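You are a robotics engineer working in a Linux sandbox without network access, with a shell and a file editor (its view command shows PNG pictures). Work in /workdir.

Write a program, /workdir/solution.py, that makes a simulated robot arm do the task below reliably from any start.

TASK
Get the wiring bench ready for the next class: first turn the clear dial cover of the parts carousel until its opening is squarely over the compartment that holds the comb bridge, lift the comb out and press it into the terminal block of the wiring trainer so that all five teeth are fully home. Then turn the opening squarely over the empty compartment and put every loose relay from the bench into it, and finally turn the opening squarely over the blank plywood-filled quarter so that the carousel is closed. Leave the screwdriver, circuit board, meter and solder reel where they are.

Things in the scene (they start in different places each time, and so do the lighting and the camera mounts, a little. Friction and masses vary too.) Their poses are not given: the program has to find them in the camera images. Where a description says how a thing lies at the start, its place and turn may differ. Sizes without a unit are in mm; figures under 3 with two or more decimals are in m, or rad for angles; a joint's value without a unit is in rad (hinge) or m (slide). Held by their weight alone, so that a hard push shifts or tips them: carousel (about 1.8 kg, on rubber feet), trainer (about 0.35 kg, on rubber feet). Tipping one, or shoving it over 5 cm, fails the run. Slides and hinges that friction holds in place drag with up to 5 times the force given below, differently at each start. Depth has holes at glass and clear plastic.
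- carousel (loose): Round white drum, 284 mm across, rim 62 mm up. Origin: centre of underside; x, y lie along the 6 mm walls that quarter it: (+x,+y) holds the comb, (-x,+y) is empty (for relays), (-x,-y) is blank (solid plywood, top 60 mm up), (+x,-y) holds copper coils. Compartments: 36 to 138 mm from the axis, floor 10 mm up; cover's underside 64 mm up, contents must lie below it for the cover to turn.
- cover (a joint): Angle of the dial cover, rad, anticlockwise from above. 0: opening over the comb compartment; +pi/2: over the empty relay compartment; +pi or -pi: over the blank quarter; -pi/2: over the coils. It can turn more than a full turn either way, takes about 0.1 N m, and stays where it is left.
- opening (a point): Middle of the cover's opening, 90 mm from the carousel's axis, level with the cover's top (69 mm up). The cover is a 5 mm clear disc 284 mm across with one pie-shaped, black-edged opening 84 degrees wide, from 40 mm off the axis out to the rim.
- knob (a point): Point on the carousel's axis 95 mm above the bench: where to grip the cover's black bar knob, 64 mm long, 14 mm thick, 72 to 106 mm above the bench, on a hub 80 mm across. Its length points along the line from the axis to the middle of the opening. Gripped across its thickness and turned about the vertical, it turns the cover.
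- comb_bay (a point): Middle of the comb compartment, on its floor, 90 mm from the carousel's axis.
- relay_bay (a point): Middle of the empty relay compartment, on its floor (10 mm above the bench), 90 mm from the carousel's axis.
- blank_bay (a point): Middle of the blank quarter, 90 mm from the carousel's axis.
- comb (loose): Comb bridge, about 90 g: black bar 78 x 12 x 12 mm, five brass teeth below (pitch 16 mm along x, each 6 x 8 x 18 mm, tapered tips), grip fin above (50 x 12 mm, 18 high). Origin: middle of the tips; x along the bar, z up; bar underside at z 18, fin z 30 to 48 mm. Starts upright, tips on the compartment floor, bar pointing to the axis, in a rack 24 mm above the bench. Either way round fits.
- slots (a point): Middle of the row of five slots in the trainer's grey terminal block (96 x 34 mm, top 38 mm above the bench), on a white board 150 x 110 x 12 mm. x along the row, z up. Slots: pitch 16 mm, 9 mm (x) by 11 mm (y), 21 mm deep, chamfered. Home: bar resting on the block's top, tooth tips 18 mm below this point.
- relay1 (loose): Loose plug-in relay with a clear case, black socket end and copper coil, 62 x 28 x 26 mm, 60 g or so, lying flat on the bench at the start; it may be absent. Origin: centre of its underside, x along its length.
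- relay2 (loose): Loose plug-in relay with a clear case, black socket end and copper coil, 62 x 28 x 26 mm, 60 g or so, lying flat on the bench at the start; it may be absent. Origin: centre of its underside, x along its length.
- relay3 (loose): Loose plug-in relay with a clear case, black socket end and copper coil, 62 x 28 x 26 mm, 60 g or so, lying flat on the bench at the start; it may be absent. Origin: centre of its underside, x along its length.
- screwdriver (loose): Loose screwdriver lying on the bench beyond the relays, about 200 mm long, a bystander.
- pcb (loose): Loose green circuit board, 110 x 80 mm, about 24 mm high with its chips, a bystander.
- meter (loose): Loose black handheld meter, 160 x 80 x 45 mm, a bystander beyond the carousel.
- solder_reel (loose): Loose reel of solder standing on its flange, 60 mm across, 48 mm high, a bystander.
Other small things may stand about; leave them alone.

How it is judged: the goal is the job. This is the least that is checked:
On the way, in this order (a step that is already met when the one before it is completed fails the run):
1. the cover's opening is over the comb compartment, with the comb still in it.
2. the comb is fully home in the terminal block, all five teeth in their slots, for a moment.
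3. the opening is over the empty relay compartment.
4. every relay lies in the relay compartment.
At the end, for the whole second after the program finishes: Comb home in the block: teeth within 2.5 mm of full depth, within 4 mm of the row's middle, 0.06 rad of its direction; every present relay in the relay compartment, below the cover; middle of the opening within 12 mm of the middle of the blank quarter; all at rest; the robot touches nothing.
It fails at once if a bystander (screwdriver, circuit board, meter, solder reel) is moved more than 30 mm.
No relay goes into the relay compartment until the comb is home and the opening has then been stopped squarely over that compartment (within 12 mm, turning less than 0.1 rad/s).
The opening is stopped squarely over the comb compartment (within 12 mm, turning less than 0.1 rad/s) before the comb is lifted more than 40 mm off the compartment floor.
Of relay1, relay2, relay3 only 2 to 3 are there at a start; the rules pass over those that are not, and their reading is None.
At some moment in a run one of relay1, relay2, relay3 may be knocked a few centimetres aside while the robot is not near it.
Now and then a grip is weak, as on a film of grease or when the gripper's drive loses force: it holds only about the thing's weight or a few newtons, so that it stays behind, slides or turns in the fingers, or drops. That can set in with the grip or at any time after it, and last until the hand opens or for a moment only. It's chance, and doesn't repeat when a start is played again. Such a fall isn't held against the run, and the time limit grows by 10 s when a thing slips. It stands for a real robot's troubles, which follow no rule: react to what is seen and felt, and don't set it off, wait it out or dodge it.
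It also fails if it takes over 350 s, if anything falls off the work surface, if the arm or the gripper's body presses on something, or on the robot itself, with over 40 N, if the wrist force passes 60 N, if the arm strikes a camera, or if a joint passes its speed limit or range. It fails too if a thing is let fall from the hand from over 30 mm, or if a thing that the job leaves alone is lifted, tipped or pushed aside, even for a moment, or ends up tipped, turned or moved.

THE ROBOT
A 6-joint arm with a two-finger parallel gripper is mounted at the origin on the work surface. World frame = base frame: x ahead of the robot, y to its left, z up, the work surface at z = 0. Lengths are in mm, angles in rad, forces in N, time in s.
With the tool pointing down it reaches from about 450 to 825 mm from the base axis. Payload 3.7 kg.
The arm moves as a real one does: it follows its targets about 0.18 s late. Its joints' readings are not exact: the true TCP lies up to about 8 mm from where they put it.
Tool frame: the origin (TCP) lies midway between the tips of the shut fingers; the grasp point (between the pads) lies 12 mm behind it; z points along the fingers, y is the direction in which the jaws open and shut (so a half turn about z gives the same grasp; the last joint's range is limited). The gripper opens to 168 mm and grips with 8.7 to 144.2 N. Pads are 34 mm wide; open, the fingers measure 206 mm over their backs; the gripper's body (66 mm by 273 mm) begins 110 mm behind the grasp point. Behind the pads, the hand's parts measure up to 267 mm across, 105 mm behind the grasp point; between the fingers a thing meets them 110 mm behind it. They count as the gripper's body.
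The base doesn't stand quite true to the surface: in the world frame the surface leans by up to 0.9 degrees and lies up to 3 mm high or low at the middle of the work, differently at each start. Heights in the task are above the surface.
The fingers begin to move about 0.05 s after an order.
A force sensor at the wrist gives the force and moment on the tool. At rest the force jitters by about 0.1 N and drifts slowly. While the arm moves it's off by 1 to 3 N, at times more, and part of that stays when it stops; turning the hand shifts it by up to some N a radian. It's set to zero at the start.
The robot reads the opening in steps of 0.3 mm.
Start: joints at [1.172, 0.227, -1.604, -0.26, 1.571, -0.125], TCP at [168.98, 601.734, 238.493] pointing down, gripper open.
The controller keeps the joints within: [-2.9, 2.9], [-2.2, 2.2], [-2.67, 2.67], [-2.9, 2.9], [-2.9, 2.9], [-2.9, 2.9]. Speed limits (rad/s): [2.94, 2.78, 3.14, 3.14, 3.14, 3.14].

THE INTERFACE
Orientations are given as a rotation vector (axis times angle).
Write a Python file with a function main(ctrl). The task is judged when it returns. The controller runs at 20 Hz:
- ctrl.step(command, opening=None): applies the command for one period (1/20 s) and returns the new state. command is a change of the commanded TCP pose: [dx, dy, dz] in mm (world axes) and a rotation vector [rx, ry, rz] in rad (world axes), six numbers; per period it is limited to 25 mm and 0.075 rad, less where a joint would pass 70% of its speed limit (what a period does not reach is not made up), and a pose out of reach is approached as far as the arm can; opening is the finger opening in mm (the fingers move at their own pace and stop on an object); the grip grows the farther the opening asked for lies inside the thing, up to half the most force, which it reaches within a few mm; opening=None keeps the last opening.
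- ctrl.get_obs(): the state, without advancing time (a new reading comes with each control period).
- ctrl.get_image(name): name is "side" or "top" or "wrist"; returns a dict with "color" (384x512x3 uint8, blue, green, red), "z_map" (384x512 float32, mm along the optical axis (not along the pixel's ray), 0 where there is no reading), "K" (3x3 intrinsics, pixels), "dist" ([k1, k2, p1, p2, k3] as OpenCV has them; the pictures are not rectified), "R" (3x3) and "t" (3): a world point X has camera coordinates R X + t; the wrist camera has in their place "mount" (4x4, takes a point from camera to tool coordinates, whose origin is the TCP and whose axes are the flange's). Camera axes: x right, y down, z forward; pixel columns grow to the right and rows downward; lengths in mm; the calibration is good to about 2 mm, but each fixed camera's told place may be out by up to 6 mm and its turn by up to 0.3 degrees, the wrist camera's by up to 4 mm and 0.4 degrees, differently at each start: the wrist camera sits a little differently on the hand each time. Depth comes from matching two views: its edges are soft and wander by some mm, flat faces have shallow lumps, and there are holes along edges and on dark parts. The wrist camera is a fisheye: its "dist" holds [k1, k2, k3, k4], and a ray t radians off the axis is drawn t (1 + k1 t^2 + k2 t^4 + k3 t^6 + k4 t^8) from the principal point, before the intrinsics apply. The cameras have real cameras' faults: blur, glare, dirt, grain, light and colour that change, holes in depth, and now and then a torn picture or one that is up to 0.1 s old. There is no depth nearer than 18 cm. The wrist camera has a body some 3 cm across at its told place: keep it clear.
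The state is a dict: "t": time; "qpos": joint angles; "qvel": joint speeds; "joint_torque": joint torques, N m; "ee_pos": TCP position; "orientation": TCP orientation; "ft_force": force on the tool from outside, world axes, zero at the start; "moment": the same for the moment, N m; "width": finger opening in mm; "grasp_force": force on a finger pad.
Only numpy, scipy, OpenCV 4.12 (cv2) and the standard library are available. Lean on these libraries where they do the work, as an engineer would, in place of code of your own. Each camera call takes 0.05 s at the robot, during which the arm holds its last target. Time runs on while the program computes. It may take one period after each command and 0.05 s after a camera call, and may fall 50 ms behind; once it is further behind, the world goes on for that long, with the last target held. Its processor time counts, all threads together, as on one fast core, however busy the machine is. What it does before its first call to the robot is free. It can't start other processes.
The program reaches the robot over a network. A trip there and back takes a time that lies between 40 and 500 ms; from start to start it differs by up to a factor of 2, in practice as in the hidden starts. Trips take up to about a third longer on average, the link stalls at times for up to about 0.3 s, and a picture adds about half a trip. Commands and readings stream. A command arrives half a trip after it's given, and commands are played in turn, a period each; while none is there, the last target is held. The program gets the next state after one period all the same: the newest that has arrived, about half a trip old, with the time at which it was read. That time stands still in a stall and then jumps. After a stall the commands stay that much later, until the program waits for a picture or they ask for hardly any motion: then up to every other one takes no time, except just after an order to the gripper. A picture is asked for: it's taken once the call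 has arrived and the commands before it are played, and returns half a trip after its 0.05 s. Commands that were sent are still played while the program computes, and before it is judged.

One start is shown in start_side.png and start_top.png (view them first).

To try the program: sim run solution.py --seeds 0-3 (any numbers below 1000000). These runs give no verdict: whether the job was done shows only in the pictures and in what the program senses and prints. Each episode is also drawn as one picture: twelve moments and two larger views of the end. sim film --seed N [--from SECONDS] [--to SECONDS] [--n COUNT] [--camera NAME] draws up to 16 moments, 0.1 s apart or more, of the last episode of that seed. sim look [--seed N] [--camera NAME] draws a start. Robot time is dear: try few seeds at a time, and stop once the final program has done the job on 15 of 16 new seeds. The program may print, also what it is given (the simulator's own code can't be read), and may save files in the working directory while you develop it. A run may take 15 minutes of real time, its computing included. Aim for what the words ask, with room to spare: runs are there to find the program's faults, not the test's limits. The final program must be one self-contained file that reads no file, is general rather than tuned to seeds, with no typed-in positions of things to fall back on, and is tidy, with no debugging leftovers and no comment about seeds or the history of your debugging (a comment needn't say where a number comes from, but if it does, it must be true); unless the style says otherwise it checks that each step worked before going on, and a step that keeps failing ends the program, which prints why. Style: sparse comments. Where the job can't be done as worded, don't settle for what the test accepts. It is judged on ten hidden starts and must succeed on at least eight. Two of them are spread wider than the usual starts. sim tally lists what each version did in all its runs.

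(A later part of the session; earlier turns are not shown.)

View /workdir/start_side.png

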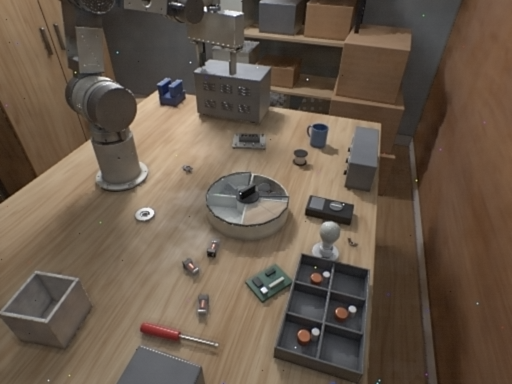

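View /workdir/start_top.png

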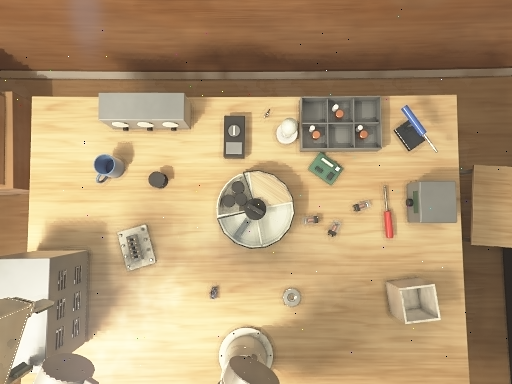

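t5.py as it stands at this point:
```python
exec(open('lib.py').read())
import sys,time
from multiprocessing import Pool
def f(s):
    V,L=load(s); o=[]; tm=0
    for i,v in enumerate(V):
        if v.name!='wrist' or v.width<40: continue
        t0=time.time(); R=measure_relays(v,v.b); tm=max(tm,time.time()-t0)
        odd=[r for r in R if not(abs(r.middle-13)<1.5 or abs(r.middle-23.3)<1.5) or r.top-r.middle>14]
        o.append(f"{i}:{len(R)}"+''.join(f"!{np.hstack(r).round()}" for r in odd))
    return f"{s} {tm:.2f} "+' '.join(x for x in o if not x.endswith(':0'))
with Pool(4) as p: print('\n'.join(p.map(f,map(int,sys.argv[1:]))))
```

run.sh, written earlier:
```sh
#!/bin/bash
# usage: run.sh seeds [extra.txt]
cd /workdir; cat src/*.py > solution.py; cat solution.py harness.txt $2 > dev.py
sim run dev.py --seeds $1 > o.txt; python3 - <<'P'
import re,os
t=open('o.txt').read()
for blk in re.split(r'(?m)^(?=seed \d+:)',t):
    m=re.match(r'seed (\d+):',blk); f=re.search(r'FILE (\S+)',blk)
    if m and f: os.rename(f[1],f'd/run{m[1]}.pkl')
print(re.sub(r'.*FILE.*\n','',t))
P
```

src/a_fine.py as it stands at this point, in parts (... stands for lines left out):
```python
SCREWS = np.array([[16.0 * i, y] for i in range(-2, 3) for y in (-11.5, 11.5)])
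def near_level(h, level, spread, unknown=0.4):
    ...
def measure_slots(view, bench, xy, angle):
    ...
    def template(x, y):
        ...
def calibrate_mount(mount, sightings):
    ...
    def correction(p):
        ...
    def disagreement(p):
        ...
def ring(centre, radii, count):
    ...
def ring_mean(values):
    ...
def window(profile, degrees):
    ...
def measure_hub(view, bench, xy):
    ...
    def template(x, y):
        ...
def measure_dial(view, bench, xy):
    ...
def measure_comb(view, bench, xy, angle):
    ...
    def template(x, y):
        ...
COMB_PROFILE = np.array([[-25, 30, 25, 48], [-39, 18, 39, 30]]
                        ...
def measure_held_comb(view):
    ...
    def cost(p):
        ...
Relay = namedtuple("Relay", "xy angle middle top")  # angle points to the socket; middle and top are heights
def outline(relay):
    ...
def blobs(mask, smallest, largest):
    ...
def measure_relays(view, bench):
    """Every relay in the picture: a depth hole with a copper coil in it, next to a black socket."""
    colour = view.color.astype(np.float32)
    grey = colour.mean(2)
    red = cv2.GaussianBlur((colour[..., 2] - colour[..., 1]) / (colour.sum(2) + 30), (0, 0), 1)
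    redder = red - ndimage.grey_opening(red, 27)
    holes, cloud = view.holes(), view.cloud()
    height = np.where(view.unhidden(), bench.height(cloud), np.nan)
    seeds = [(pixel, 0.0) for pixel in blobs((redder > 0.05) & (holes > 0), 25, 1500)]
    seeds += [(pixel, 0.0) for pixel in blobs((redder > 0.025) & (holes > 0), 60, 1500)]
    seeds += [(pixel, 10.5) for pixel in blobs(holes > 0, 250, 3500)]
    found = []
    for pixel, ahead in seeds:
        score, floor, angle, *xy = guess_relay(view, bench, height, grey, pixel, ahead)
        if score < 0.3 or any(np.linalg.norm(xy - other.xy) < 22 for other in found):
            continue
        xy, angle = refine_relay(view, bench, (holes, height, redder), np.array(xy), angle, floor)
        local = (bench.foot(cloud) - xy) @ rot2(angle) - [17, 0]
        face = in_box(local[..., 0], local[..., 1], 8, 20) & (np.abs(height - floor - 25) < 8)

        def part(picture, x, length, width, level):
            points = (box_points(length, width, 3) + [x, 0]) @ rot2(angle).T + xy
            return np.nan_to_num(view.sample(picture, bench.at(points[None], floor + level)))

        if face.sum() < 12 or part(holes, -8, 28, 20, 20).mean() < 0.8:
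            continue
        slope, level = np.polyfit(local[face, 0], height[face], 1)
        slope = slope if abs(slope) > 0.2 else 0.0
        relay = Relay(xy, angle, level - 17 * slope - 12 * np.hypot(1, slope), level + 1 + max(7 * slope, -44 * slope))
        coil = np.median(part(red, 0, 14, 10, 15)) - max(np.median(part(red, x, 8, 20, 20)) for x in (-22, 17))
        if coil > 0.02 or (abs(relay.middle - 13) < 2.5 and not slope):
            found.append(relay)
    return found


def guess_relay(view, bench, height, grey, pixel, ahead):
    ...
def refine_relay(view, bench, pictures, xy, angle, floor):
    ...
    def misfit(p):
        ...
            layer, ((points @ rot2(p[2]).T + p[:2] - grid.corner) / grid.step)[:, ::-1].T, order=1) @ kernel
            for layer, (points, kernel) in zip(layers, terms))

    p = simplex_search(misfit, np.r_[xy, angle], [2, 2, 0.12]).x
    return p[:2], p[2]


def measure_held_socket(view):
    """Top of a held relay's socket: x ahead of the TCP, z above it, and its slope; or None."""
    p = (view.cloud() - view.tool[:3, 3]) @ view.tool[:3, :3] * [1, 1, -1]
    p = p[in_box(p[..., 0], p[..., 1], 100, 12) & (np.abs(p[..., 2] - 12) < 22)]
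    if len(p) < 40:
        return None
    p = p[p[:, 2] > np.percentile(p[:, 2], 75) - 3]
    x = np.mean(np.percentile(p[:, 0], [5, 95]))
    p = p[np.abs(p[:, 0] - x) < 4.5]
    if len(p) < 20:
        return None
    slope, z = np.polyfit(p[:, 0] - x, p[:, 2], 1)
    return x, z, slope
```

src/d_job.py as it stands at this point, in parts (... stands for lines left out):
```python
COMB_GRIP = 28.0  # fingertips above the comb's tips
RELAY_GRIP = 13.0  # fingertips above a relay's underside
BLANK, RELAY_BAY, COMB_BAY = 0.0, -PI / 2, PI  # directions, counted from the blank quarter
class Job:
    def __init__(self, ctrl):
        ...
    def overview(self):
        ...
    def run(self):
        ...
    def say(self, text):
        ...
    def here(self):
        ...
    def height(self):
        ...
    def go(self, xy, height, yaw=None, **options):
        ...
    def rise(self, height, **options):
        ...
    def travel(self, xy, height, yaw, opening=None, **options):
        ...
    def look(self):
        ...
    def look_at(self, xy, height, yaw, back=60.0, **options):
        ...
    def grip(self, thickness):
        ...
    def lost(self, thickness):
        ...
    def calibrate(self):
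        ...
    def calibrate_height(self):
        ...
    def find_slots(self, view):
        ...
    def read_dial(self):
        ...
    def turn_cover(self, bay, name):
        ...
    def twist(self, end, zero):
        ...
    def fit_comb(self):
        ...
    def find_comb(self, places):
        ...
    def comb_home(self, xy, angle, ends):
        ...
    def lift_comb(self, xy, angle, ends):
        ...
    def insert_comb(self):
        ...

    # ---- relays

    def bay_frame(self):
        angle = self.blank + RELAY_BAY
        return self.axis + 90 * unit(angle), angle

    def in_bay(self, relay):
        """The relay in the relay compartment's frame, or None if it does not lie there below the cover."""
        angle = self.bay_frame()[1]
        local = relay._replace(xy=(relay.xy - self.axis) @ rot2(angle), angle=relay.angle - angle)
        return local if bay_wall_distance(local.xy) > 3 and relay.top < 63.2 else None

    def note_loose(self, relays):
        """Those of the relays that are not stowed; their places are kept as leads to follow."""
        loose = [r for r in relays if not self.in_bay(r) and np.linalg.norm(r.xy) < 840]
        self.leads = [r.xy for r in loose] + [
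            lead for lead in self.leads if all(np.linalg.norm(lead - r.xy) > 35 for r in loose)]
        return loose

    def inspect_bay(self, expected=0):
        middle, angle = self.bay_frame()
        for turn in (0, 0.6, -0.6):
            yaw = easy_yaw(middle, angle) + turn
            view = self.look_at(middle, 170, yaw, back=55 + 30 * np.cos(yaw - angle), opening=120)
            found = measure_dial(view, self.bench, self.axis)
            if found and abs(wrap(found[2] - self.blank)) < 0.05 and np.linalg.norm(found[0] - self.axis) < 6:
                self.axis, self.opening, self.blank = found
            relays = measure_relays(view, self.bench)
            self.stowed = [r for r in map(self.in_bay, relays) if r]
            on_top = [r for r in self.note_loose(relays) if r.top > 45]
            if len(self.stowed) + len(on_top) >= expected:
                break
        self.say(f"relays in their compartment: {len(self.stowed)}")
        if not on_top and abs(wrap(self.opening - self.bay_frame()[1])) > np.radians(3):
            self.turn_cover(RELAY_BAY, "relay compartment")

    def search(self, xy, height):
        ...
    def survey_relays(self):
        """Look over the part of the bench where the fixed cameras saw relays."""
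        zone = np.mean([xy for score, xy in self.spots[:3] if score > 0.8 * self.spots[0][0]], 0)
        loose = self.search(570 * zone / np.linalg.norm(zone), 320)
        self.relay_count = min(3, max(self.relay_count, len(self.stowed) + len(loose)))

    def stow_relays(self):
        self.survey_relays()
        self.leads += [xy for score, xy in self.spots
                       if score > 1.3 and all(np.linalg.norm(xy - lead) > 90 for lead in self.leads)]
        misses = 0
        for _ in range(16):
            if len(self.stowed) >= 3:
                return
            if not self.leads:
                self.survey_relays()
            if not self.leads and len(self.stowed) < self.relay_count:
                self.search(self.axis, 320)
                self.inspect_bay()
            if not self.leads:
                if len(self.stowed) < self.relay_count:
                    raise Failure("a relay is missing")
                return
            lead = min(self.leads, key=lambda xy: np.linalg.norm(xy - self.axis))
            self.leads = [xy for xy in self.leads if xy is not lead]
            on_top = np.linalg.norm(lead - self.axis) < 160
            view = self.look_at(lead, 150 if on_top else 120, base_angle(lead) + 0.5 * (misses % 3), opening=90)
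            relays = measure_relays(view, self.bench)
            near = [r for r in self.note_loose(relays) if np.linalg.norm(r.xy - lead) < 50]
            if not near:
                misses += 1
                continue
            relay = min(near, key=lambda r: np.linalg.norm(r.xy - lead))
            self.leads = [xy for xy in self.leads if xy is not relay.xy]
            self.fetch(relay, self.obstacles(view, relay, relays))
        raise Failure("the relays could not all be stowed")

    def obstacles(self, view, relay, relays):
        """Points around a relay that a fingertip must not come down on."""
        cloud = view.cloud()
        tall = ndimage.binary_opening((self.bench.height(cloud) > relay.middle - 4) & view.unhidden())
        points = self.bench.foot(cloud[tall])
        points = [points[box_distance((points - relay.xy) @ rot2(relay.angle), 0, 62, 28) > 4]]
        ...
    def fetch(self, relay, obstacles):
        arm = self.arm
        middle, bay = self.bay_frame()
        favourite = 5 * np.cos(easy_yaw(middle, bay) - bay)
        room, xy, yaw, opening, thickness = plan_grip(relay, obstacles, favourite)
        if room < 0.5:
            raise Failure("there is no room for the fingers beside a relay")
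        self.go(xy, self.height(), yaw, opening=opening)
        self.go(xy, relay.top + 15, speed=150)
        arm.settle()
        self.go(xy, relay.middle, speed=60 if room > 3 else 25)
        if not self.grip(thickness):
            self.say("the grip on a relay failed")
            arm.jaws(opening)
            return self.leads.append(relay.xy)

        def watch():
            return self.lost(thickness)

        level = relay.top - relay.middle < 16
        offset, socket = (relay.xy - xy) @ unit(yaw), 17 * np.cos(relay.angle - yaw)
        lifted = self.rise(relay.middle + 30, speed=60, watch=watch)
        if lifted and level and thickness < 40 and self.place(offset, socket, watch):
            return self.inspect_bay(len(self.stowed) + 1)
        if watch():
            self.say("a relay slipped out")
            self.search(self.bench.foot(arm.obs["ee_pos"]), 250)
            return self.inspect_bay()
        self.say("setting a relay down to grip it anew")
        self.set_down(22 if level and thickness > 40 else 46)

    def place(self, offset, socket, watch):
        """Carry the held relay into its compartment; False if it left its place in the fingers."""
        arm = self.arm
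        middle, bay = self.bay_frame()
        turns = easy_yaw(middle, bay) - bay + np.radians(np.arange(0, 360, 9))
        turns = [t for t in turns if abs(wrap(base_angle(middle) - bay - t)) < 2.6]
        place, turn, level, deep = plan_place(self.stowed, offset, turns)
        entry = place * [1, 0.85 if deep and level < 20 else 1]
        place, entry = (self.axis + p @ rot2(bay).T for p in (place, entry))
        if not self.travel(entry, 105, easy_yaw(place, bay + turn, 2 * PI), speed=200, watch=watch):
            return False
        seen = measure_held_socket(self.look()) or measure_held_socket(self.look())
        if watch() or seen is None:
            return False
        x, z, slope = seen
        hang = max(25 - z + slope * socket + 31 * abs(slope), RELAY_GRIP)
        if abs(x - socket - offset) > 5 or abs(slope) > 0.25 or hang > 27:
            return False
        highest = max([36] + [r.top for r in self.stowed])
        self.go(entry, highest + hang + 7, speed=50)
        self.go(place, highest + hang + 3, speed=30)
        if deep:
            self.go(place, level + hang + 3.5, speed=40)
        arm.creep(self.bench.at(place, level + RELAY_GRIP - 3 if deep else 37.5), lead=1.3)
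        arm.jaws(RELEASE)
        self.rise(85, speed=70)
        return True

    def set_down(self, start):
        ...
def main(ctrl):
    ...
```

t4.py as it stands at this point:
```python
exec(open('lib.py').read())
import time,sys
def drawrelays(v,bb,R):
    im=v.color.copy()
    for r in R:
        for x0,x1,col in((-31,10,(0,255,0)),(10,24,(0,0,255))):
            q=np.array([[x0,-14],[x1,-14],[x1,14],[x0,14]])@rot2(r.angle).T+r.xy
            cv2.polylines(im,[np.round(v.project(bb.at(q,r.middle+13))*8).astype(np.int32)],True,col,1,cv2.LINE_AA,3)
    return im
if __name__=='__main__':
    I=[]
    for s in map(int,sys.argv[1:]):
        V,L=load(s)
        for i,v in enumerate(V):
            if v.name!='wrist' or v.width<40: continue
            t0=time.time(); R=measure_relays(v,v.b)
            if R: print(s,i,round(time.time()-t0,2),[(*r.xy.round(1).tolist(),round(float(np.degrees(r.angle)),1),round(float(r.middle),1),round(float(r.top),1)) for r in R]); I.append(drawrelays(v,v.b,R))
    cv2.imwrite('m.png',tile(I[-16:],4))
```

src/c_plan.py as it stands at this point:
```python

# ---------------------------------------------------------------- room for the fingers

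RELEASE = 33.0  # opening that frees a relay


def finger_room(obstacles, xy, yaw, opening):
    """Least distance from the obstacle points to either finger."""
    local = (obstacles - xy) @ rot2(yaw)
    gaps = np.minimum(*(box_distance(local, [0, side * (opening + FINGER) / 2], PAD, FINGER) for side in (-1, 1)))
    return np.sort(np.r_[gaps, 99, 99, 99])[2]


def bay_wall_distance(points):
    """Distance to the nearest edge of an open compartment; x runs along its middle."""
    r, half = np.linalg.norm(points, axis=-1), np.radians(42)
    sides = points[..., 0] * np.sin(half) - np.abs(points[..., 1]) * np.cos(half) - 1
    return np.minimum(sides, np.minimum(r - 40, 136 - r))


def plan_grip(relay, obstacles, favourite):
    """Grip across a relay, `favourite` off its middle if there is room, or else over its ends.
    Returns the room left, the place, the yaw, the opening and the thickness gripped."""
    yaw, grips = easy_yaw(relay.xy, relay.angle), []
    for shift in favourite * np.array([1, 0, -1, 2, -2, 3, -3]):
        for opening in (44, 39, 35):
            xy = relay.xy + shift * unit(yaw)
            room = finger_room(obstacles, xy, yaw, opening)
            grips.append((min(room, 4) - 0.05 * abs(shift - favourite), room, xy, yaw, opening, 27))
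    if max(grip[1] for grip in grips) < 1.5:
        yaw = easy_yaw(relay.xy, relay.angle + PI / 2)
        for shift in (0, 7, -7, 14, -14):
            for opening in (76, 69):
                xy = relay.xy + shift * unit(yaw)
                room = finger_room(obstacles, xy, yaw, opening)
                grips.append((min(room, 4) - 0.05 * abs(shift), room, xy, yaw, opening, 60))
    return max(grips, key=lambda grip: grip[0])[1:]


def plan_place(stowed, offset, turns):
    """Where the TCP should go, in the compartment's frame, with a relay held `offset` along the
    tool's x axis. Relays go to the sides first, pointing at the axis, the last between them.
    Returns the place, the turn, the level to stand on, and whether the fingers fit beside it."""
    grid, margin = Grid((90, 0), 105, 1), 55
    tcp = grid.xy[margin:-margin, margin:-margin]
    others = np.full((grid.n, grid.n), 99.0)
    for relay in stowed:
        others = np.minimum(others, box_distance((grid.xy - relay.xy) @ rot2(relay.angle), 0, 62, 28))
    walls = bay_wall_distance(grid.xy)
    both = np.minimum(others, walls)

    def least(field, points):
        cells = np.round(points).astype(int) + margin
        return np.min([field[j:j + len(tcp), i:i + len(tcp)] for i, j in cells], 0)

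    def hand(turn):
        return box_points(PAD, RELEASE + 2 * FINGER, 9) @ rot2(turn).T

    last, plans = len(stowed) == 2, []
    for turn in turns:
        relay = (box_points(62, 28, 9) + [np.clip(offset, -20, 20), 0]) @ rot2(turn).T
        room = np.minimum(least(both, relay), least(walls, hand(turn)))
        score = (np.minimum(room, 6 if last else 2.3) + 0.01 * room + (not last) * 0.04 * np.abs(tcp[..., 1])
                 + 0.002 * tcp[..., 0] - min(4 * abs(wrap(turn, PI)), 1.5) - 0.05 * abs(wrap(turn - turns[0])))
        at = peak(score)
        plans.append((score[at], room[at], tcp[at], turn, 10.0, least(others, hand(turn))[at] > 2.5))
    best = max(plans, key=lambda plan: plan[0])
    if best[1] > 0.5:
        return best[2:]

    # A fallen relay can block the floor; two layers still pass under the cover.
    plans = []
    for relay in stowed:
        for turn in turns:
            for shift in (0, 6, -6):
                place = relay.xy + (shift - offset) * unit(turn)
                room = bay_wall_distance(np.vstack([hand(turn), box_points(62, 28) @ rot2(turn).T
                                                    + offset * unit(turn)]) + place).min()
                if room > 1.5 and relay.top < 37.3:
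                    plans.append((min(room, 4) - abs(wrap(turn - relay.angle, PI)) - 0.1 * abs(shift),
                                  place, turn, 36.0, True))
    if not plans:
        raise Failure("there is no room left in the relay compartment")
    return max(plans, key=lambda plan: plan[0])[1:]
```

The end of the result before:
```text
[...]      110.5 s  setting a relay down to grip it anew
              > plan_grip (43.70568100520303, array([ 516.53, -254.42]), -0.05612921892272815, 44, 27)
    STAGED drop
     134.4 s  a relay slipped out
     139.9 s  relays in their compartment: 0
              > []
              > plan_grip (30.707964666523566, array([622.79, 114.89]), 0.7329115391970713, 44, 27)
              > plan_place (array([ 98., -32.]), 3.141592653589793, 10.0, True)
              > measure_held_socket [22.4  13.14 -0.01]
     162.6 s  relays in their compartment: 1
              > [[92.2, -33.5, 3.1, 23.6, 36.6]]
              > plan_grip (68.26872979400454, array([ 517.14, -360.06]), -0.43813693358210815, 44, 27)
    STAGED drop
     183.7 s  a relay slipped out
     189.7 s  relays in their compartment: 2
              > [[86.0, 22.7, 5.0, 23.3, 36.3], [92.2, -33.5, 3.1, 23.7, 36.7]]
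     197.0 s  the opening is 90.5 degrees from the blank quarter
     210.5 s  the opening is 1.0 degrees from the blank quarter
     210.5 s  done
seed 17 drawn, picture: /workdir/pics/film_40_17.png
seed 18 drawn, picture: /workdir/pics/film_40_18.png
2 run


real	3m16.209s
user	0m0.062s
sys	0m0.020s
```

```bash
cd /workdir; python3 - <<'E'
exec(open('lib.py').read())
V,L=load(17); I=[]
for v in V[-5:]:
    print(v.t); 
    if v.name=='wrist':
        c=v.job['axis']+90*unit(v.job['blank']-PI/2); I+=[np.nan_to_num(ortho(v,v.b,c,80,0.4,36,p,a=v.job['blank']-PI/2)).astype(np.uint8) for p in (v.color,hcol(v,v.b,5,75))]
cv2.imwrite('m.png',tile(I,4))
E
```

View /workdir/m.png

```text
177.4
180.075
184.3333
187.2833
190.0417
```

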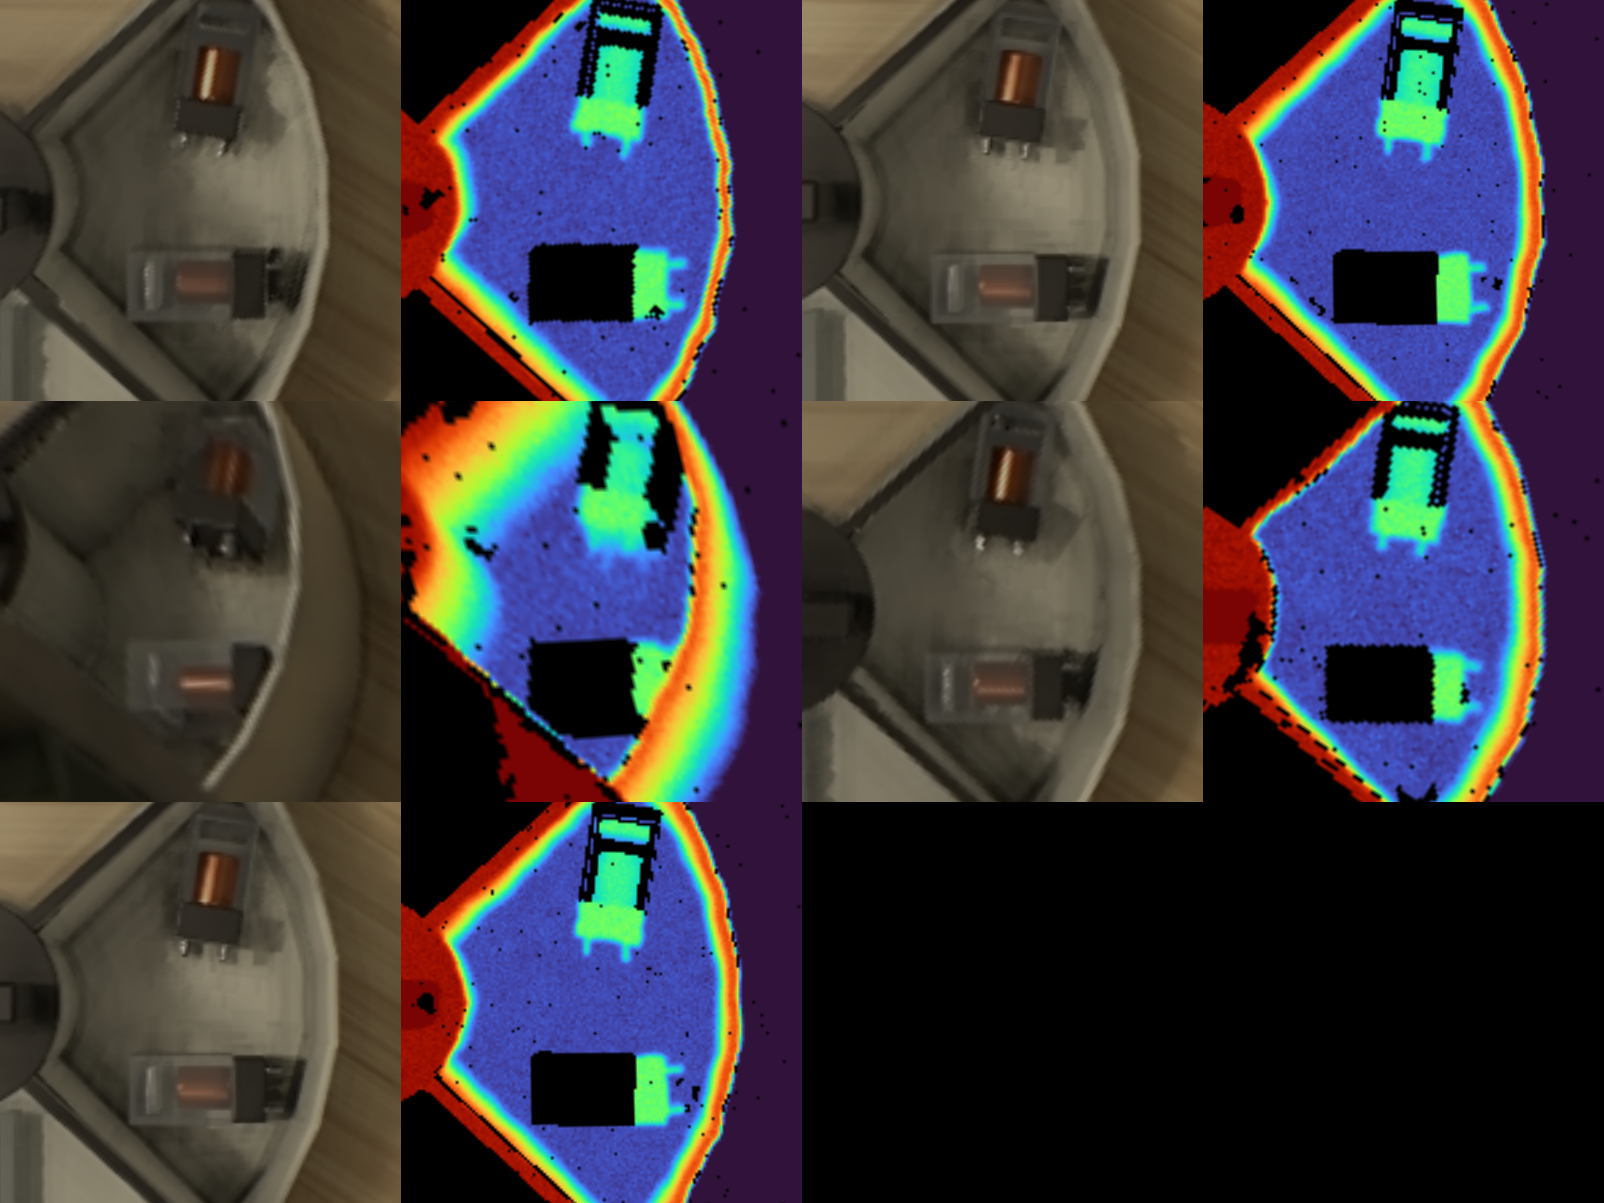

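```bash
cd /workdir; cp d/run17.pkl d/run117.pkl; cp d/run18.pkl d/run118.pkl; python3 - <<'E'
s=open('src/a_fine.py').read()
s=s.replace('''    seeds = [(pixel, 0.0) for pixel in blobs((redder > 0.05) & (holes > 0), 25, 1500)]
''','''    cased = cv2.morphologyEx((holes > 0).astype(np.uint8), cv2.MORPH_CLOSE, np.ones((27, 27), np.uint8)) > 0
    seeds = [(pixel, 0.0) for pixel in blobs((redder > 0.05) & cased, 25, 1500)]
''')
s=s.replace('''        if face.sum() < 12 or part(holes, -8, 28, 20, 20).mean() < 0.8:
''','''        if face.sum() < 12:
''')
s=s.replace('''        if coil > 0.02 or (abs(relay.middle - 13) < 2.5 and not slope):
            found.append(relay)
''','''        clear = part(holes, -10, 34, 24, 20).mean()
        flat_on_bench = abs(relay.middle - 13) < 2.5 and not slope
        upside_down = clear > 0.2 and coil > 0.06 and part(holes, 0, 14, 10, 20).mean() < 0.3  # open underneath
        if upside_down or (clear > 0.7 and (coil > 0.02 or flat_on_bench)):
            found.append(relay)
''')
s=s.replace("def measure_held_socket(view):","def measure_held_socket(view, expected):")
s=s.replace("p = p[in_box(p[..., 0], p[..., 1], 100, 12) & (np.abs(p[..., 2] - 12) < 22)]","p = p[in_box(p[..., 0] - expected, p[..., 1], 28, 22) & (np.abs(p[..., 2] - 12) < 22)]")
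s=s.replace("np.percentile(p[:, 2], 75) - 3]","np.percentile(p[:, 2], 85) - 2.5]")
open('src/a_fine.py','w').write(s)
s=open('src/d_job.py').read()
s=s.replace('''        seen = measure_held_socket(self.look()) or measure_held_socket(self.look())
''','''        seen = measure_held_socket(self.look(), socket + offset) or measure_held_socket(self.look(), socket + offset)
''')
open('src/d_job.py','w').write(s)
E
OMP_NUM_THREADS=1 python3 t5.py $(seq 1 19); python3 - <<'E'
exec(open('lib.py').read())
for s in range(4,20):
    V,L=load(s)
    print(s,[max(((np.array(measure_held_socket(v,e) or (0,0,0)).round(2).tolist()) for e in(12,22,-12,-22)),key=lambda r:r[1]) for v in V if v.name=='wrist' and 25<v.width<30])
V,L=load(117); v=V[-1]; R=measure_relays(v,v.b); print(R)
I=[]
for r in R:
    P=v.cloud(); l=(v.b.foot(P)-r.xy)@rot2(r.angle); m=in_box(l[...,0],l[...,1],70,22); I.append(scatter(np.c_[l[m][:,0],v.b.height(P)[m]],((-40,40),(0,50)),8))
cv2.imwrite('m.png',tile(I,2))
E
```

View /workdir/m.png

```text
1 0.40 14:2 15:2 17:1 18:1 20:2 22:2
2 0.29 8:1 11:1 14:3 15:2 17:1 18:2 20:2 21:1 23:3 24:3 25:3 26:3 27:3
3 0.43 7:2 8:1 11:2 14:3 15:1 17:1 18:2 20:2 21:1 23:3 24:3 25:3 26:3 27:3
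4 0.41 7:2 8:1 13:2 14:3 16:1 17:1 19:2 20:1 22:3 23:3
5 0.50 7:1 11:1 12:1 13:2 14:2 16:1 17:1 18:1 20:2 21:2 22:1 24:3 25:3 26:3
6 0.40 11:2 13:3 14:2 16:2 17:3 18:3 20:2 21:1 22:1 24:3 25:3
7 0.30 7:1 8:1 9:1 10:1 13:1 14:1 15:2 16:1 18:1 19:2 21:2 22:1 24:3 25:3
8 0.31 13:1 14:1 16:1 18:1 20:2 21:1 23:3 24:3 25:3
9 0.24 12:1 13:2 14:2 15:2 17:1 18:1 19:1 21:2 22:2 23:2 24:2
10 0.34 11:2 12:2 13:2 14:3 16:3 17:2![558. -55.   6.  26.  45.] 19:3 20:1 22:3 23:3
11 0.42 8:1 11:3 12:2 13:2 14:2 16:2 17:2 19:3 20:3 22:3 23:3
12 0.33 7:1 15:1 17:2 19:1 20:1 22:2 23:1 24:2
13 0.36 15:1 16:1 18:1 19:1 20:1 21:1 23:2 25:2
14 0.26 15:2 16:2 18:1 19:1 21:2 23:2
15 0.38 8:1 9:1 12:1 13:1 15:2 16:2 18:1 19:1 21:2 22:1 23:1 25:3 26:3
16 0.29 14:1 15:2 16:2 17:2 19:1 20:1 22:2 23:1 25:3 26:3 27:3
17 0.33 16:2 17:1 18:1![610. 144.   1.  82.  95.] 20:1![610. 142.   1.  82.  95.] 22:1 23:1 24:2 25:2 26:2 27:2 28:2
18 0.31 16:2 17:2 18:2 19:2 20:1![626. 120.   1.  83.  96.] 21:1![627. 119.   1.  83.  96.] 22:1![627. 118.   1.  83.  96.] 24:1 25:1 26:2 27:2 29:2 30:1
19 0.47 12:1 13:1 14:1 15:2 16:2 18:2 19:1 21:2 22:1 24:3 25:3
4 [[14.33, 12.84, 0.01], [13.59, 12.76, -0.01], [-21.87, 13.05, -0.02]]
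5 [[21.15, 12.84, -0.01], [-11.63, 12.8, 0.02], [-13.5, 12.74, 0.0]]
6 [[12.8, 13.53, -0.02], [-20.36, 12.55, 0.01], [-21.36, 12.39, 0.03]]
7 [[18.16, 12.99, 0.0], [13.82, 12.71, 0.01], [-20.44, 12.87, 0.0]]
8 [[20.86, 12.74, 0.01], [-12.42, 9.48, -0.1], [-11.76, 12.68, -0.01]]
9 [[-11.23, 12.5, -0.01], [21.01, 8.47, -0.1]]
10 [[13.17, 13.92, -0.01], [-21.82, 13.09, -0.01], [12.95, 12.73, -0.01]]
11 [[-20.86, 8.46, 0.03], [13.15, 13.06, 0.02], [-20.58, 12.58, -0.03]]
12 [[-11.22, 12.72, 0.0], [21.25, 12.49, 0.02]]
13 [[-11.38, 12.96, -0.01], [21.23, 12.69, -0.01]]
14 [[14.08, 13.21, 0.01], [-21.13, 13.27, -0.0]]
15 [[-21.62, 12.67, -0.0], [13.31, 12.78, -0.0], [23.52, 12.32, 0.02]]
16 [[14.18, 12.98, 0.0], [-21.68, 12.94, 0.01], [-21.45, 12.6, 0.0]]
17 [[12.91, 12.62, -0.0]]
18 [[20.58, 13.19, -0.01]]
19 [[20.42, 12.87, -0.0], [23.22, 12.85, 0.01], [-12.78, 10.14, -0.04]]
[Relay(xy=array([654.948,   9.309]), angle=np.float64(3.5589657966842747), middle=np.float64(23.481269856657114), top=np.float64(36.481269856657114)), Relay(xy=array([582.312, -33.026]), angle=np.float64(5.277786689001191), middle=np.float64(23.25532736898812), top=np.float64(36.25532736898812))]
```

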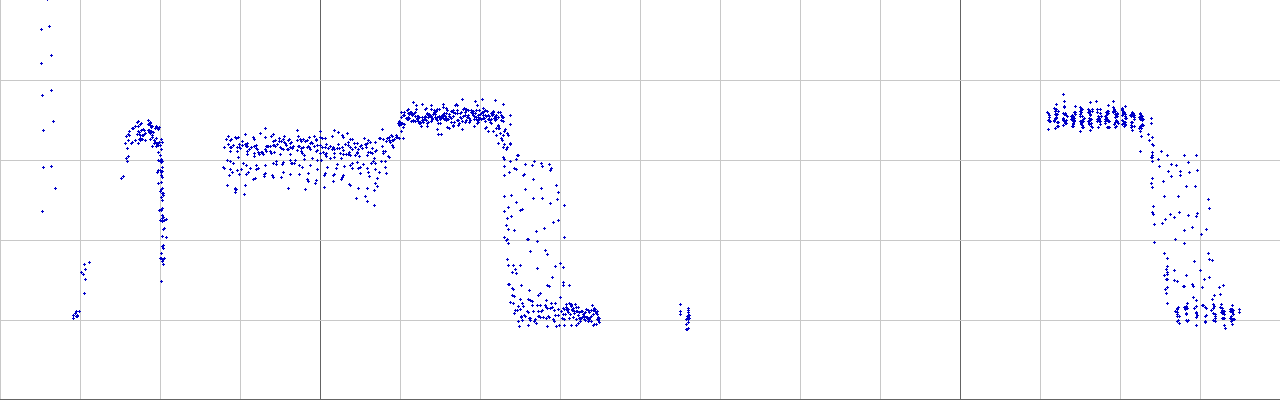

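```bash
cd /workdir; python3 - <<'E'
exec(open('t4.py').read().split("if __name__")[0])
V,L=load(10); v=V[17]; R=measure_relays(v,v.b); print(R)
cv2.imwrite('m.png',cv2.resize(np.hstack([drawrelays(v,v.b,R),hcol(v,v.b)]),None,fx=1.8,fy=1.8))
E
```

View /workdir/m.png

```text
[Relay(xy=array([ 421.941, -336.08 ]), angle=np.float64(2.4597649685028706), middle=np.float64(12.887877199207807), top=np.float64(25.887877199207807)), Relay(xy=array([557.911, -54.84 ]), angle=np.float64(6.031871920453099), middle=np.float64(26.197114385662474), top=np.float64(44.89055467617715))]
```

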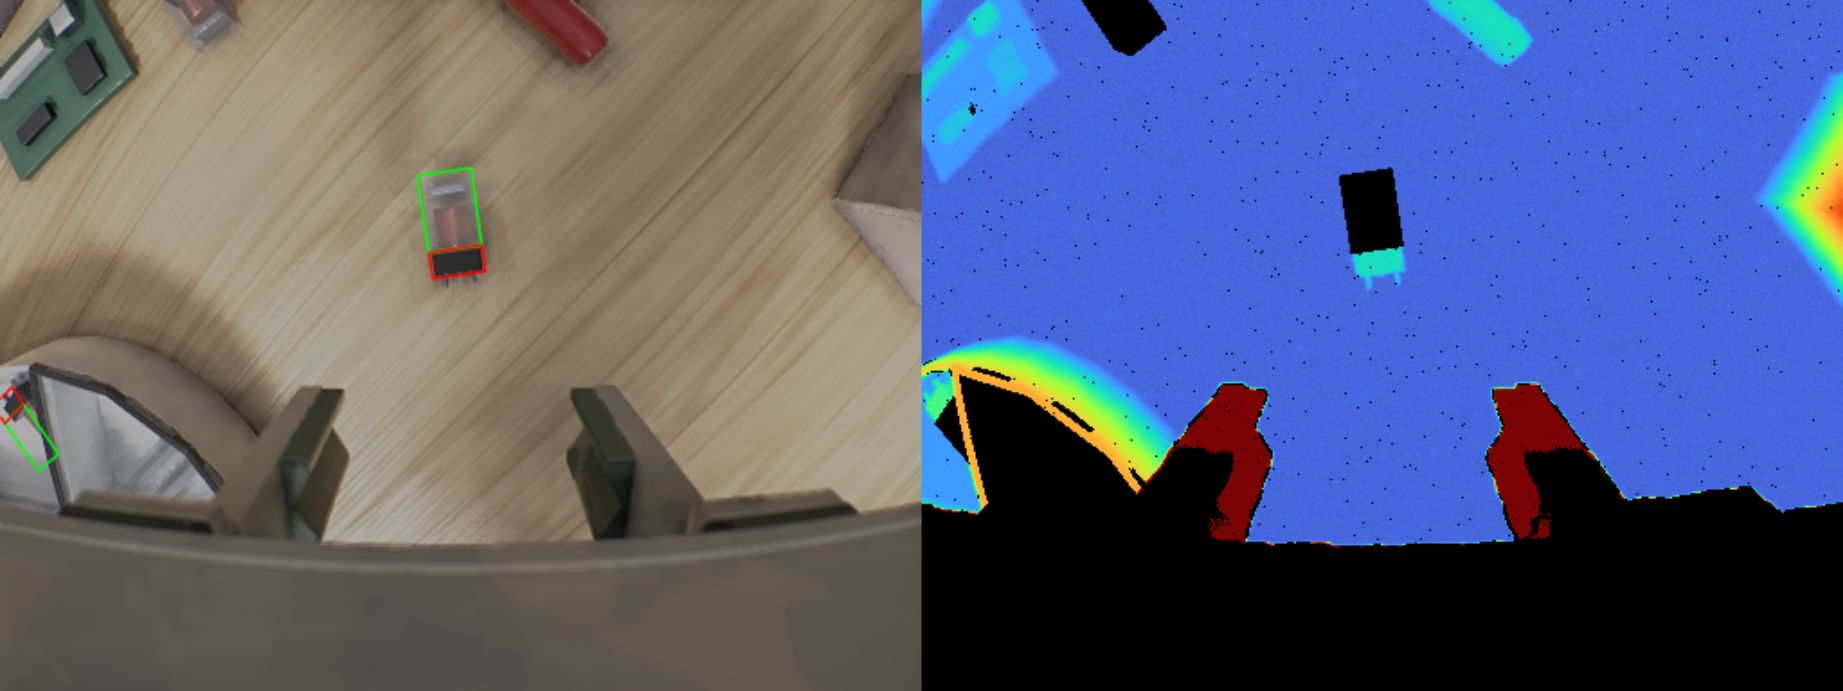

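```bash
cd /workdir; python3 - <<'E'
s=open('src/d_job.py').read()
s=s.replace('''        self.relay_count = min(3, max(self.relay_count, len(self.stowed) + len(loose)))
''','''        count = len(self.stowed) + sum(np.linalg.norm(r.xy - self.axis) > 150 for r in loose)
        self.relay_count = min(3, max(self.relay_count, count))
''')
s=s.replace('''            if len(self.stowed) >= 3:
                return
''','''            if len(self.stowed) >= 3 and not self.leads:
                return
''')
open('src/d_job.py','w').write(s)
E
cat > inj2.txt <<'E'

_place=Job.place
N={'p':0}
def place(self,offset,socket,watch):
    N['p']+=1; arm=self.arm
    mid,bay=self.bay_frame()
    if N['p']==1:      # crosswise in the middle
        p=self.axis+92*unit(bay); self.travel(p,100,easy_yaw(p,bay+0.9)); self.go(p,28,speed=50); arm.jaws(34)
    elif N['p']==2:    # on the rim
        p=self.axis+(128 if self.axis[1]>30 else 158)*unit(bay); self.travel(p,105,easy_yaw(p,bay)); self.go(p,78,speed=50); arm.jaws(44)
    else: return _place(self,offset,socket,watch)
    self.rise(125); arm.jaws(10); print('STAGED drop'); return False
Job.place=place
E
time ./run.sh 3-4 inj2.txt
```

```text
seed 3: ran (181.52 s, 4.12 s of it while the program computed)
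  peaks (forces smoothed over 0.04 s; joint_speed as a share of its limit): {'wrist_N': 24.59, 'joint_speed': 0.4}
  printed:
      30.2 s  the opening is 71.5 degrees from the comb compartment
      46.5 s  the opening is 0.0 degrees from the comb compartment
              > measure_comb (array([622.83, -11.24]), 5.445427417755127, array([58.43, 58.36]))
              > measure_held_comb [  0.91 -27.15   0.  ]
              > measure_comb (array([427.86, 380.04]), 0.5163711309432983, array([68.51, 68.07]))
      76.4 s  the comb is home
      80.3 s  the opening is 90.0 degrees from the relay compartment
      94.9 s  the opening is 0.5 degrees from the relay compartment
              > plan_grip (26.59078334553224, array([ 491.55, -247.5 ]), -0.7119277563810908, 44, 27)
    STAGED drop
     115.9 s  a relay slipped out
     122.8 s  relays in their compartment: 1
              > [[96.4, 7.1, 4.0, 23.3, 36.3]]
              > plan_grip (99.0, array([ 403.76, -291.19]), 0.031042632491700584, 44, 27)
    STAGED drop
     140.7 s  a relay slipped out
     146.6 s  relays in their compartment: 1
              > [[99.3, -5.1, -0.0, 49.4, 62.4]]
              > plan_grip (57.71079200610486, array([ 493.4 , -427.96]), -1.3225843186819346, 44, 27)
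              > plan_place (array([98., 32.]), 0.0, 10.0, False)
              > measure_held_socket [13.68 12.62  0.  ]
     177.4 s  relays in their compartment: 1
              > [[98.9, -8.8, -0.1, 49.4, 62.4]]
              > plan_grip (0.0, array([604.27, 152.36]), 0.7596663994429707, 44, 27)
    stopped: there is no room for the fingers beside a relay
seed 4: ran (188.15 s, 4.22 s of it while the program computed)
  peaks (forces smoothed over 0.04 s; joint_speed as a share of its limit): {'wrist_N': 19.5, 'joint_speed': 0.41}
  printed:
      28.1 s  the opening is 144.5 degrees from the comb compartment
      46.4 s  the opening is 0.0 degrees from the comb compartment
              > measure_comb (array([467.71,   8.54]), 3.394665479660034, array([58.  , 58.51]))
              > measure_held_comb [ -0.3  -27.45   0.  ]
              > measure_comb (array([425.37, 273.05]), 0.9130686521530151, array([68.36, 68.37]))
      76.7 s  the comb is home
      80.1 s  the opening is 90.0 degrees from the relay compartment
      94.1 s  the opening is 0.5 degrees from the relay compartment
              > plan_grip (70.4089009490652, array([ 486.67, -214.53]), -1.0827811878249638, 44, 27)
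    STAGED drop
     115.2 s  a relay slipped out
     121.2 s  relays in their compartment: 1
              > [[90.3, -1.7, 7.2, 23.4, 36.4]]
              > plan_grip (92.28307776519117, array([ 521.52, -385.32]), -1.5434385863170297, 44, 27)
    STAGED drop
     138.2 s  a relay slipped out
     145.0 s  relays in their compartment: 1
              > [[94.7, -3.1, 6.6, 49.3, 62.3]]
              > plan_grip (94.473565037393, array([ 340.59, -406.42]), -1.0420821059576058, 44, 27)
              > plan_place (array([100.,  34.]), 0.15707963267948966, 10.0, False)
              > measure_held_socket [-20.78  13.02   0.01]
     175.4 s  relays in their compartment: 2
              > [[94.8, -6.2, 6.6, 49.3, 62.3], [93.8, 45.9, 3.4, 25.6, 38.6]]
     186.5 s  relays in their compartment: 2
              > [[95.1, -6.2, 6.6, 49.4, 62.4], [93.9, 46.0, 3.4, 25.3, 38.3]]
    stopped: a relay is missing
seed 3 drawn, picture: /workdir/pics/film_42_3.png
seed 4 drawn, picture: /workdir/pics/film_42_4.png
2 run


real	4m28.010s
user	0m0.072s
sys	0m0.024s
```

```bash
cd /workdir; cp d/run3.pkl d/run103.pkl; cp d/run4.pkl d/run104.pkl; python3 - <<'E'
exec(open('lib.py').read())
I=[]
for s,ts in((103,(146.6,177.4)),(104,(145,186.5))):
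  V,L=load(s)
  for t in ts:
    v=min(V,key=lambda v:abs(v.t-t))
    c=v.job['axis']+90*unit(v.job['blank']-PI/2); I+=[np.nan_to_num(ortho(v,v.b,c,80,0.4,36,p,a=v.job['blank']-PI/2)).astype(np.uint8) for p in (v.color,hcol(v,v.b,5,75))]
cv2.imwrite('m.png',tile(I,4))
E
```

View /workdir/m.png

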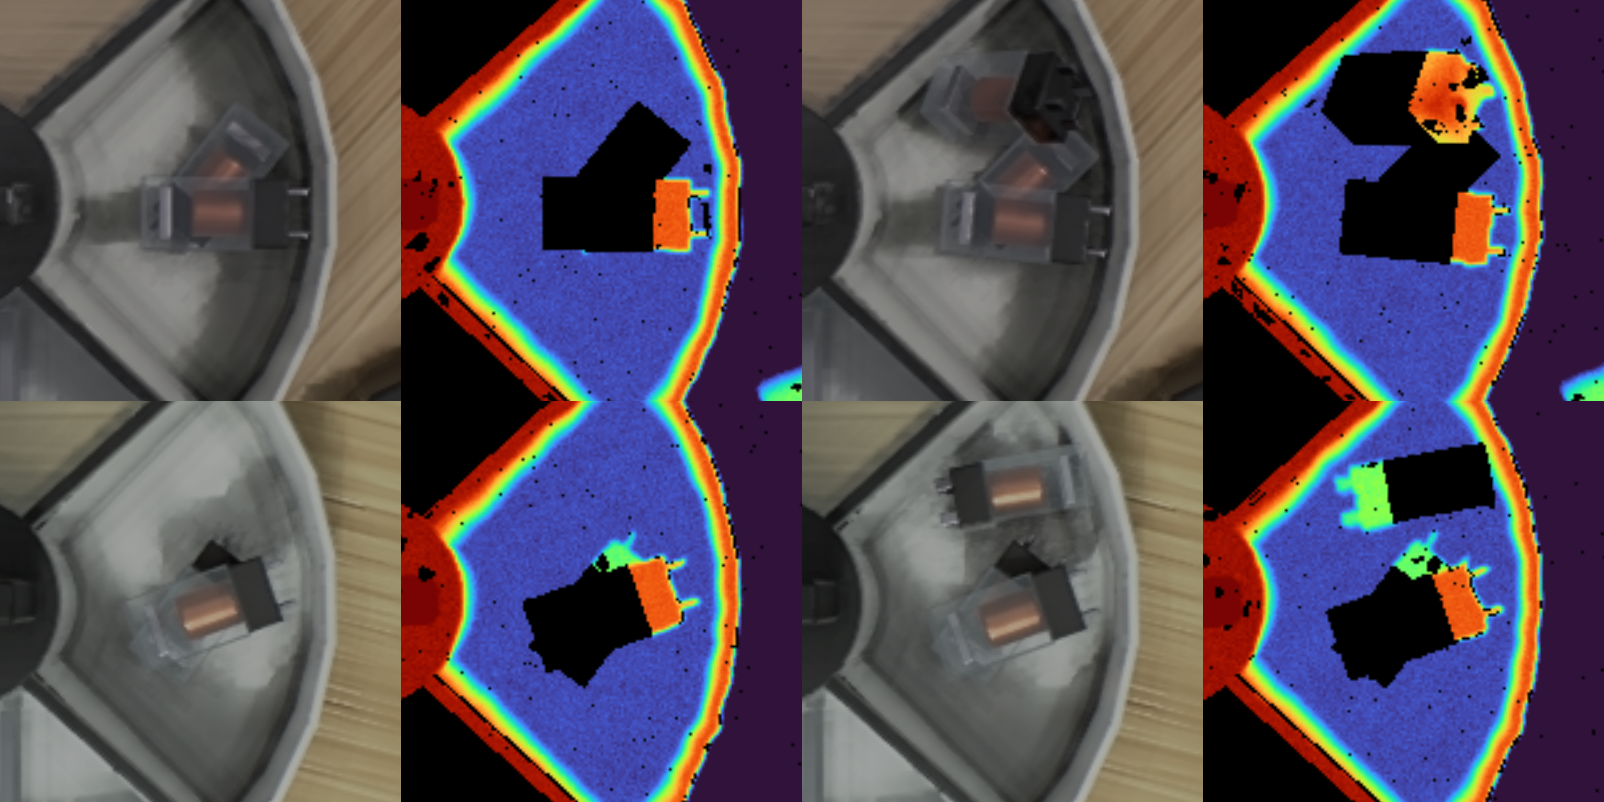

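```bash
cd /workdir; python3 - <<'E'
s=open('src/c_plan.py').read()
s=s.replace('''    others = np.full((grid.n, grid.n), 99.0)
    for relay in stowed:
        others = np.minimum(others, box_distance((grid.xy - relay.xy) @ rot2(relay.angle), 0, 62, 28))
    walls = bay_wall_distance(grid.xy)
''','''    others, walls = np.full((grid.n, grid.n), 99.0), bay_wall_distance(grid.xy)
    for relay in stowed:
        distance = box_distance((grid.xy - relay.xy) @ rot2(relay.angle), 0, 62, 28)
        others = np.minimum(others, distance)
        walls = np.minimum(walls, distance) if relay.top > 42 else walls
''')
s=s.replace('''    for relay in stowed:
        for turn in turns:''','''    for relay in stowed if all(r.top < 37.3 for r in stowed) else []:
        for turn in turns:''').replace("if room > 1.5 and relay.top < 37.3:","if room > 1.5:")
open('src/c_plan.py','w').write(s)

s=open('src/d_job.py').read()
i=s.index("    def in_bay"); j=s.index("    def note_loose")
s=s[:i]+'''    def to_bay(self, relay):
        angle = self.bay_frame()[1]
        return relay._replace(xy=(relay.xy - self.axis) @ rot2(angle), angle=relay.angle - angle)

    def in_bay(self, relay):
        return bay_wall_distance(self.to_bay(relay).xy) > 3 and relay.top < 63.2

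'''+s[j:]
s=s.replace('''        for turn in (0, 0.6, -0.6):
''','''        known = [r for r in self.stowed if r.middle < 30]
        for turn in (0, 0.6, -0.6):
''')
s=s.replace('''            self.stowed = [r for r in map(self.in_bay, relays) if r]
''','''            self.stowed = [self.to_bay(r) for r in relays if self.in_bay(r)]
            for old in known:  # one that lies under another may be hidden
                gaps = [(np.linalg.norm(self.to_bay(r).xy - old.xy), r.middle > 30) for r in relays]
                if any(gap < 45 and up for gap, up in gaps) and not any(gap < 18 and not up for gap, up in gaps):
                    self.stowed.append(old)
''')
s=s.replace('''            lead = min(self.leads, key=lambda xy: np.linalg.norm(xy - self.axis))
            self.leads = [xy for xy in self.leads if xy is not lead]
''','''            self.leads.sort(key=lambda xy: np.linalg.norm(xy - self.axis))
            lead = self.leads.pop(misses % len(self.leads))
''')
s=s.replace('''            relay = min(near, key=lambda r: np.linalg.norm(r.xy - lead))
            self.leads = [xy for xy in self.leads if xy is not relay.xy]
            self.fetch(relay, self.obstacles(view, relay, relays))
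''','''            relay = min(near, key=lambda r: np.linalg.norm(r.xy - lead))
            middle, bay = self.bay_frame()
            outward = np.cos(easy_yaw(middle, bay) - bay)
            room, *grip = plan_grip(relay, self.obstacles(view, relay, relays), 5 * outward)
            if room < 0.5:
                self.say("there is no room for the fingers beside a relay")
                misses += 1
                continue
            self.leads = [xy for xy in self.leads if xy is not relay.xy]
            self.fetch(relay, room, *grip)
''')
i=s.index("    def fetch"); j=s.index("        self.go(xy, self.height(), yaw, opening=opening)")
s=s[:i]+'''    def fetch(self, relay, room, xy, yaw, opening, thickness):
        arm = self.arm
'''+s[j:]
s=s.replace('''        highest = max([36] + [r.top for r in self.stowed])
''','''        highest = max([36] + [r.top for r in self.stowed if r.top <= 42])
''')
s=s.replace("        entry = place * [1, 0.85 if deep and level < 20 else 1]\n","        entry = place * [1, 0.85 if deep and all(r.xy[1] * place[1] < -400 for r in self.stowed) else 1]\n")
s=s.replace('''        arm.jaws(RELEASE)
        self.rise(85, speed=70)
        return True
''','''        low_enough = self.bench.height(arm.stopped_at) - hang - level < 22
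        if low_enough:
            arm.jaws(RELEASE)
        self.rise(85, speed=70)
        return low_enough
''')
s=s.replace('''"""Carry the held relay into its compartment; False if it left its place in the fingers."""''','''"""Carry the held relay into its compartment; False if it shifted in the fingers or will not go in."""''')
open('src/d_job.py','w').write(s)
E
cat > inj3.txt <<'E'

_place=Job.place
N={'p':0}
def place(self,offset,socket,watch):
    N['p']+=1; arm=self.arm
    mid,bay=self.bay_frame()
    if self.axis[1]>45 and N['p']==1:      # crosswise in the middle
        p=self.axis+92*unit(bay); self.travel(p,100,easy_yaw(p,bay+0.9)); self.go(p,28,speed=50); arm.jaws(34)
    elif self.axis[1]<=45 and N['p']==2:    # on top of the first
        r=self.stowed[0]; p=self.axis+(r.xy*[1,0.8])@rot2(bay).T; self.travel(p,105,easy_yaw(p,bay+0.2)); self.go(p,54,speed=50); arm.jaws(34)
    else: return _place(self,offset,socket,watch)
    self.rise(125); arm.jaws(10); print('STAGED drop'); return False
Job.place=place
E
time ./run.sh 3-4 inj3.txt
```

```text
seed 3: ran (163.17 s, 3.51 s of it while the program computed)
  peaks (forces smoothed over 0.04 s; joint_speed as a share of its limit): {'wrist_N': 23.71, 'joint_speed': 0.37}
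  printed:
      30.7 s  the opening is 71.5 degrees from the comb compartment
      47.1 s  the opening is 0.0 degrees from the comb compartment
              > measure_comb (array([623.74, -11.82]), 5.445427417755127, array([58.29, 58.32]))
              > measure_held_comb [  0.18 -27.1   -0.  ]
              > measure_comb (array([428.  , 380.91]), 0.5165850520133972, array([68.47, 68.07]))
      76.0 s  the comb is home
      79.7 s  the opening is 90.0 degrees from the relay compartment
      94.4 s  the opening is 0.5 degrees from the relay compartment
              > plan_grip (26.538807919801773, array([ 491.58, -247.59]), -0.7145119023266888, 44, 27)
    STAGED drop
     115.5 s  a relay slipped out
     122.6 s  relays in their compartment: 1
              > [[96.0, 3.9, 4.0, 23.3, 36.3]]
              > plan_grip (99.0, array([ 403.59, -291.18]), 0.03660788147461547, 44, 27)
              > plan_place (array([93.08, -0.12]), 4.084070449666731, 36.0, True)
              > measure_held_socket [12.3  12.86 -0.  ]
     151.0 s  relays in their compartment: 2
              > [[97.0, 5.7, 4.1, 49.4, 62.4], [96.0, 3.9, 4.0, 23.3, 36.3]]
              > plan_grip (57.23232129913738, array([ 493.5 , -428.04]), -1.3178393216545707, 44, 27)
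    stopped: there is no room left in the relay compartment
seed 4: ran (197.92 s, 4.21 s of it while the program computed)
  peaks (forces smoothed over 0.04 s; joint_speed as a share of its limit): {'wrist_N': 28.99, 'joint_speed': 0.39}
  printed:
      28.9 s  the opening is 144.5 degrees from the comb compartment
      47.9 s  the opening is 0.0 degrees from the comb compartment
              > measure_comb (array([467.61,   8.51]), 3.394665479660034, array([58.53, 58.22]))
              > measure_held_comb [ -0.34 -27.49  -0.  ]
              > measure_comb (array([424.4 , 273.01]), 0.913135826587677, array([68.19, 68.54]))
      77.7 s  the comb is home
      81.2 s  the opening is 90.0 degrees from the relay compartment
      95.0 s  the opening is 0.5 degrees from the relay compartment
              > plan_grip (70.60153584103612, array([ 486.7 , -214.75]), -1.086763259200419, 44, 27)
              > plan_place (array([ 98., -32.]), 0.0, 10.0, True)
              > measure_held_socket [13.57 12.82  0.01]
     125.5 s  relays in their compartment: 1
              > [[94.2, -31.5, 6.3, 23.5, 36.5]]
              > plan_grip (91.98932390441715, array([ 521.76, -385.41]), -1.5362085420274356, 44, 27)
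    STAGED drop
     142.9 s  a relay slipped out
     149.8 s  relays in their compartment: 2
              > [[88.7, -25.9, 6.5, 49.3, 62.3], [94.2, -31.5, 6.3, 23.5, 36.5]]
              > plan_grip (94.33136148408272, array([ 340.91, -406.63]), -1.0325710963344175, 44, 27)
              > plan_place (array([85., 32.]), 2.356194490192345, 10.0, True)
              > measure_held_socket [-21.86  12.89  -0.01]
     179.7 s  relays in their compartment: 3
              > [[88.6, -25.9, 6.5, 49.3, 62.3], [87.1, 28.5, 5.5, 23.5, 36.5], [94.2, -31.5, 6.3, 23.5, 36.5]]
     182.1 s  the opening is 90.0 degrees from the blank quarter
     196.3 s  the opening is 0.0 degrees from the blank quarter
     196.3 s  done
seed 3 drawn, picture: /workdir/pics/film_44_3.png
seed 4 drawn, picture: /workdir/pics/film_44_4.png
2 run


real	5m33.390s
user	0m0.106s
sys	0m0.033s
```

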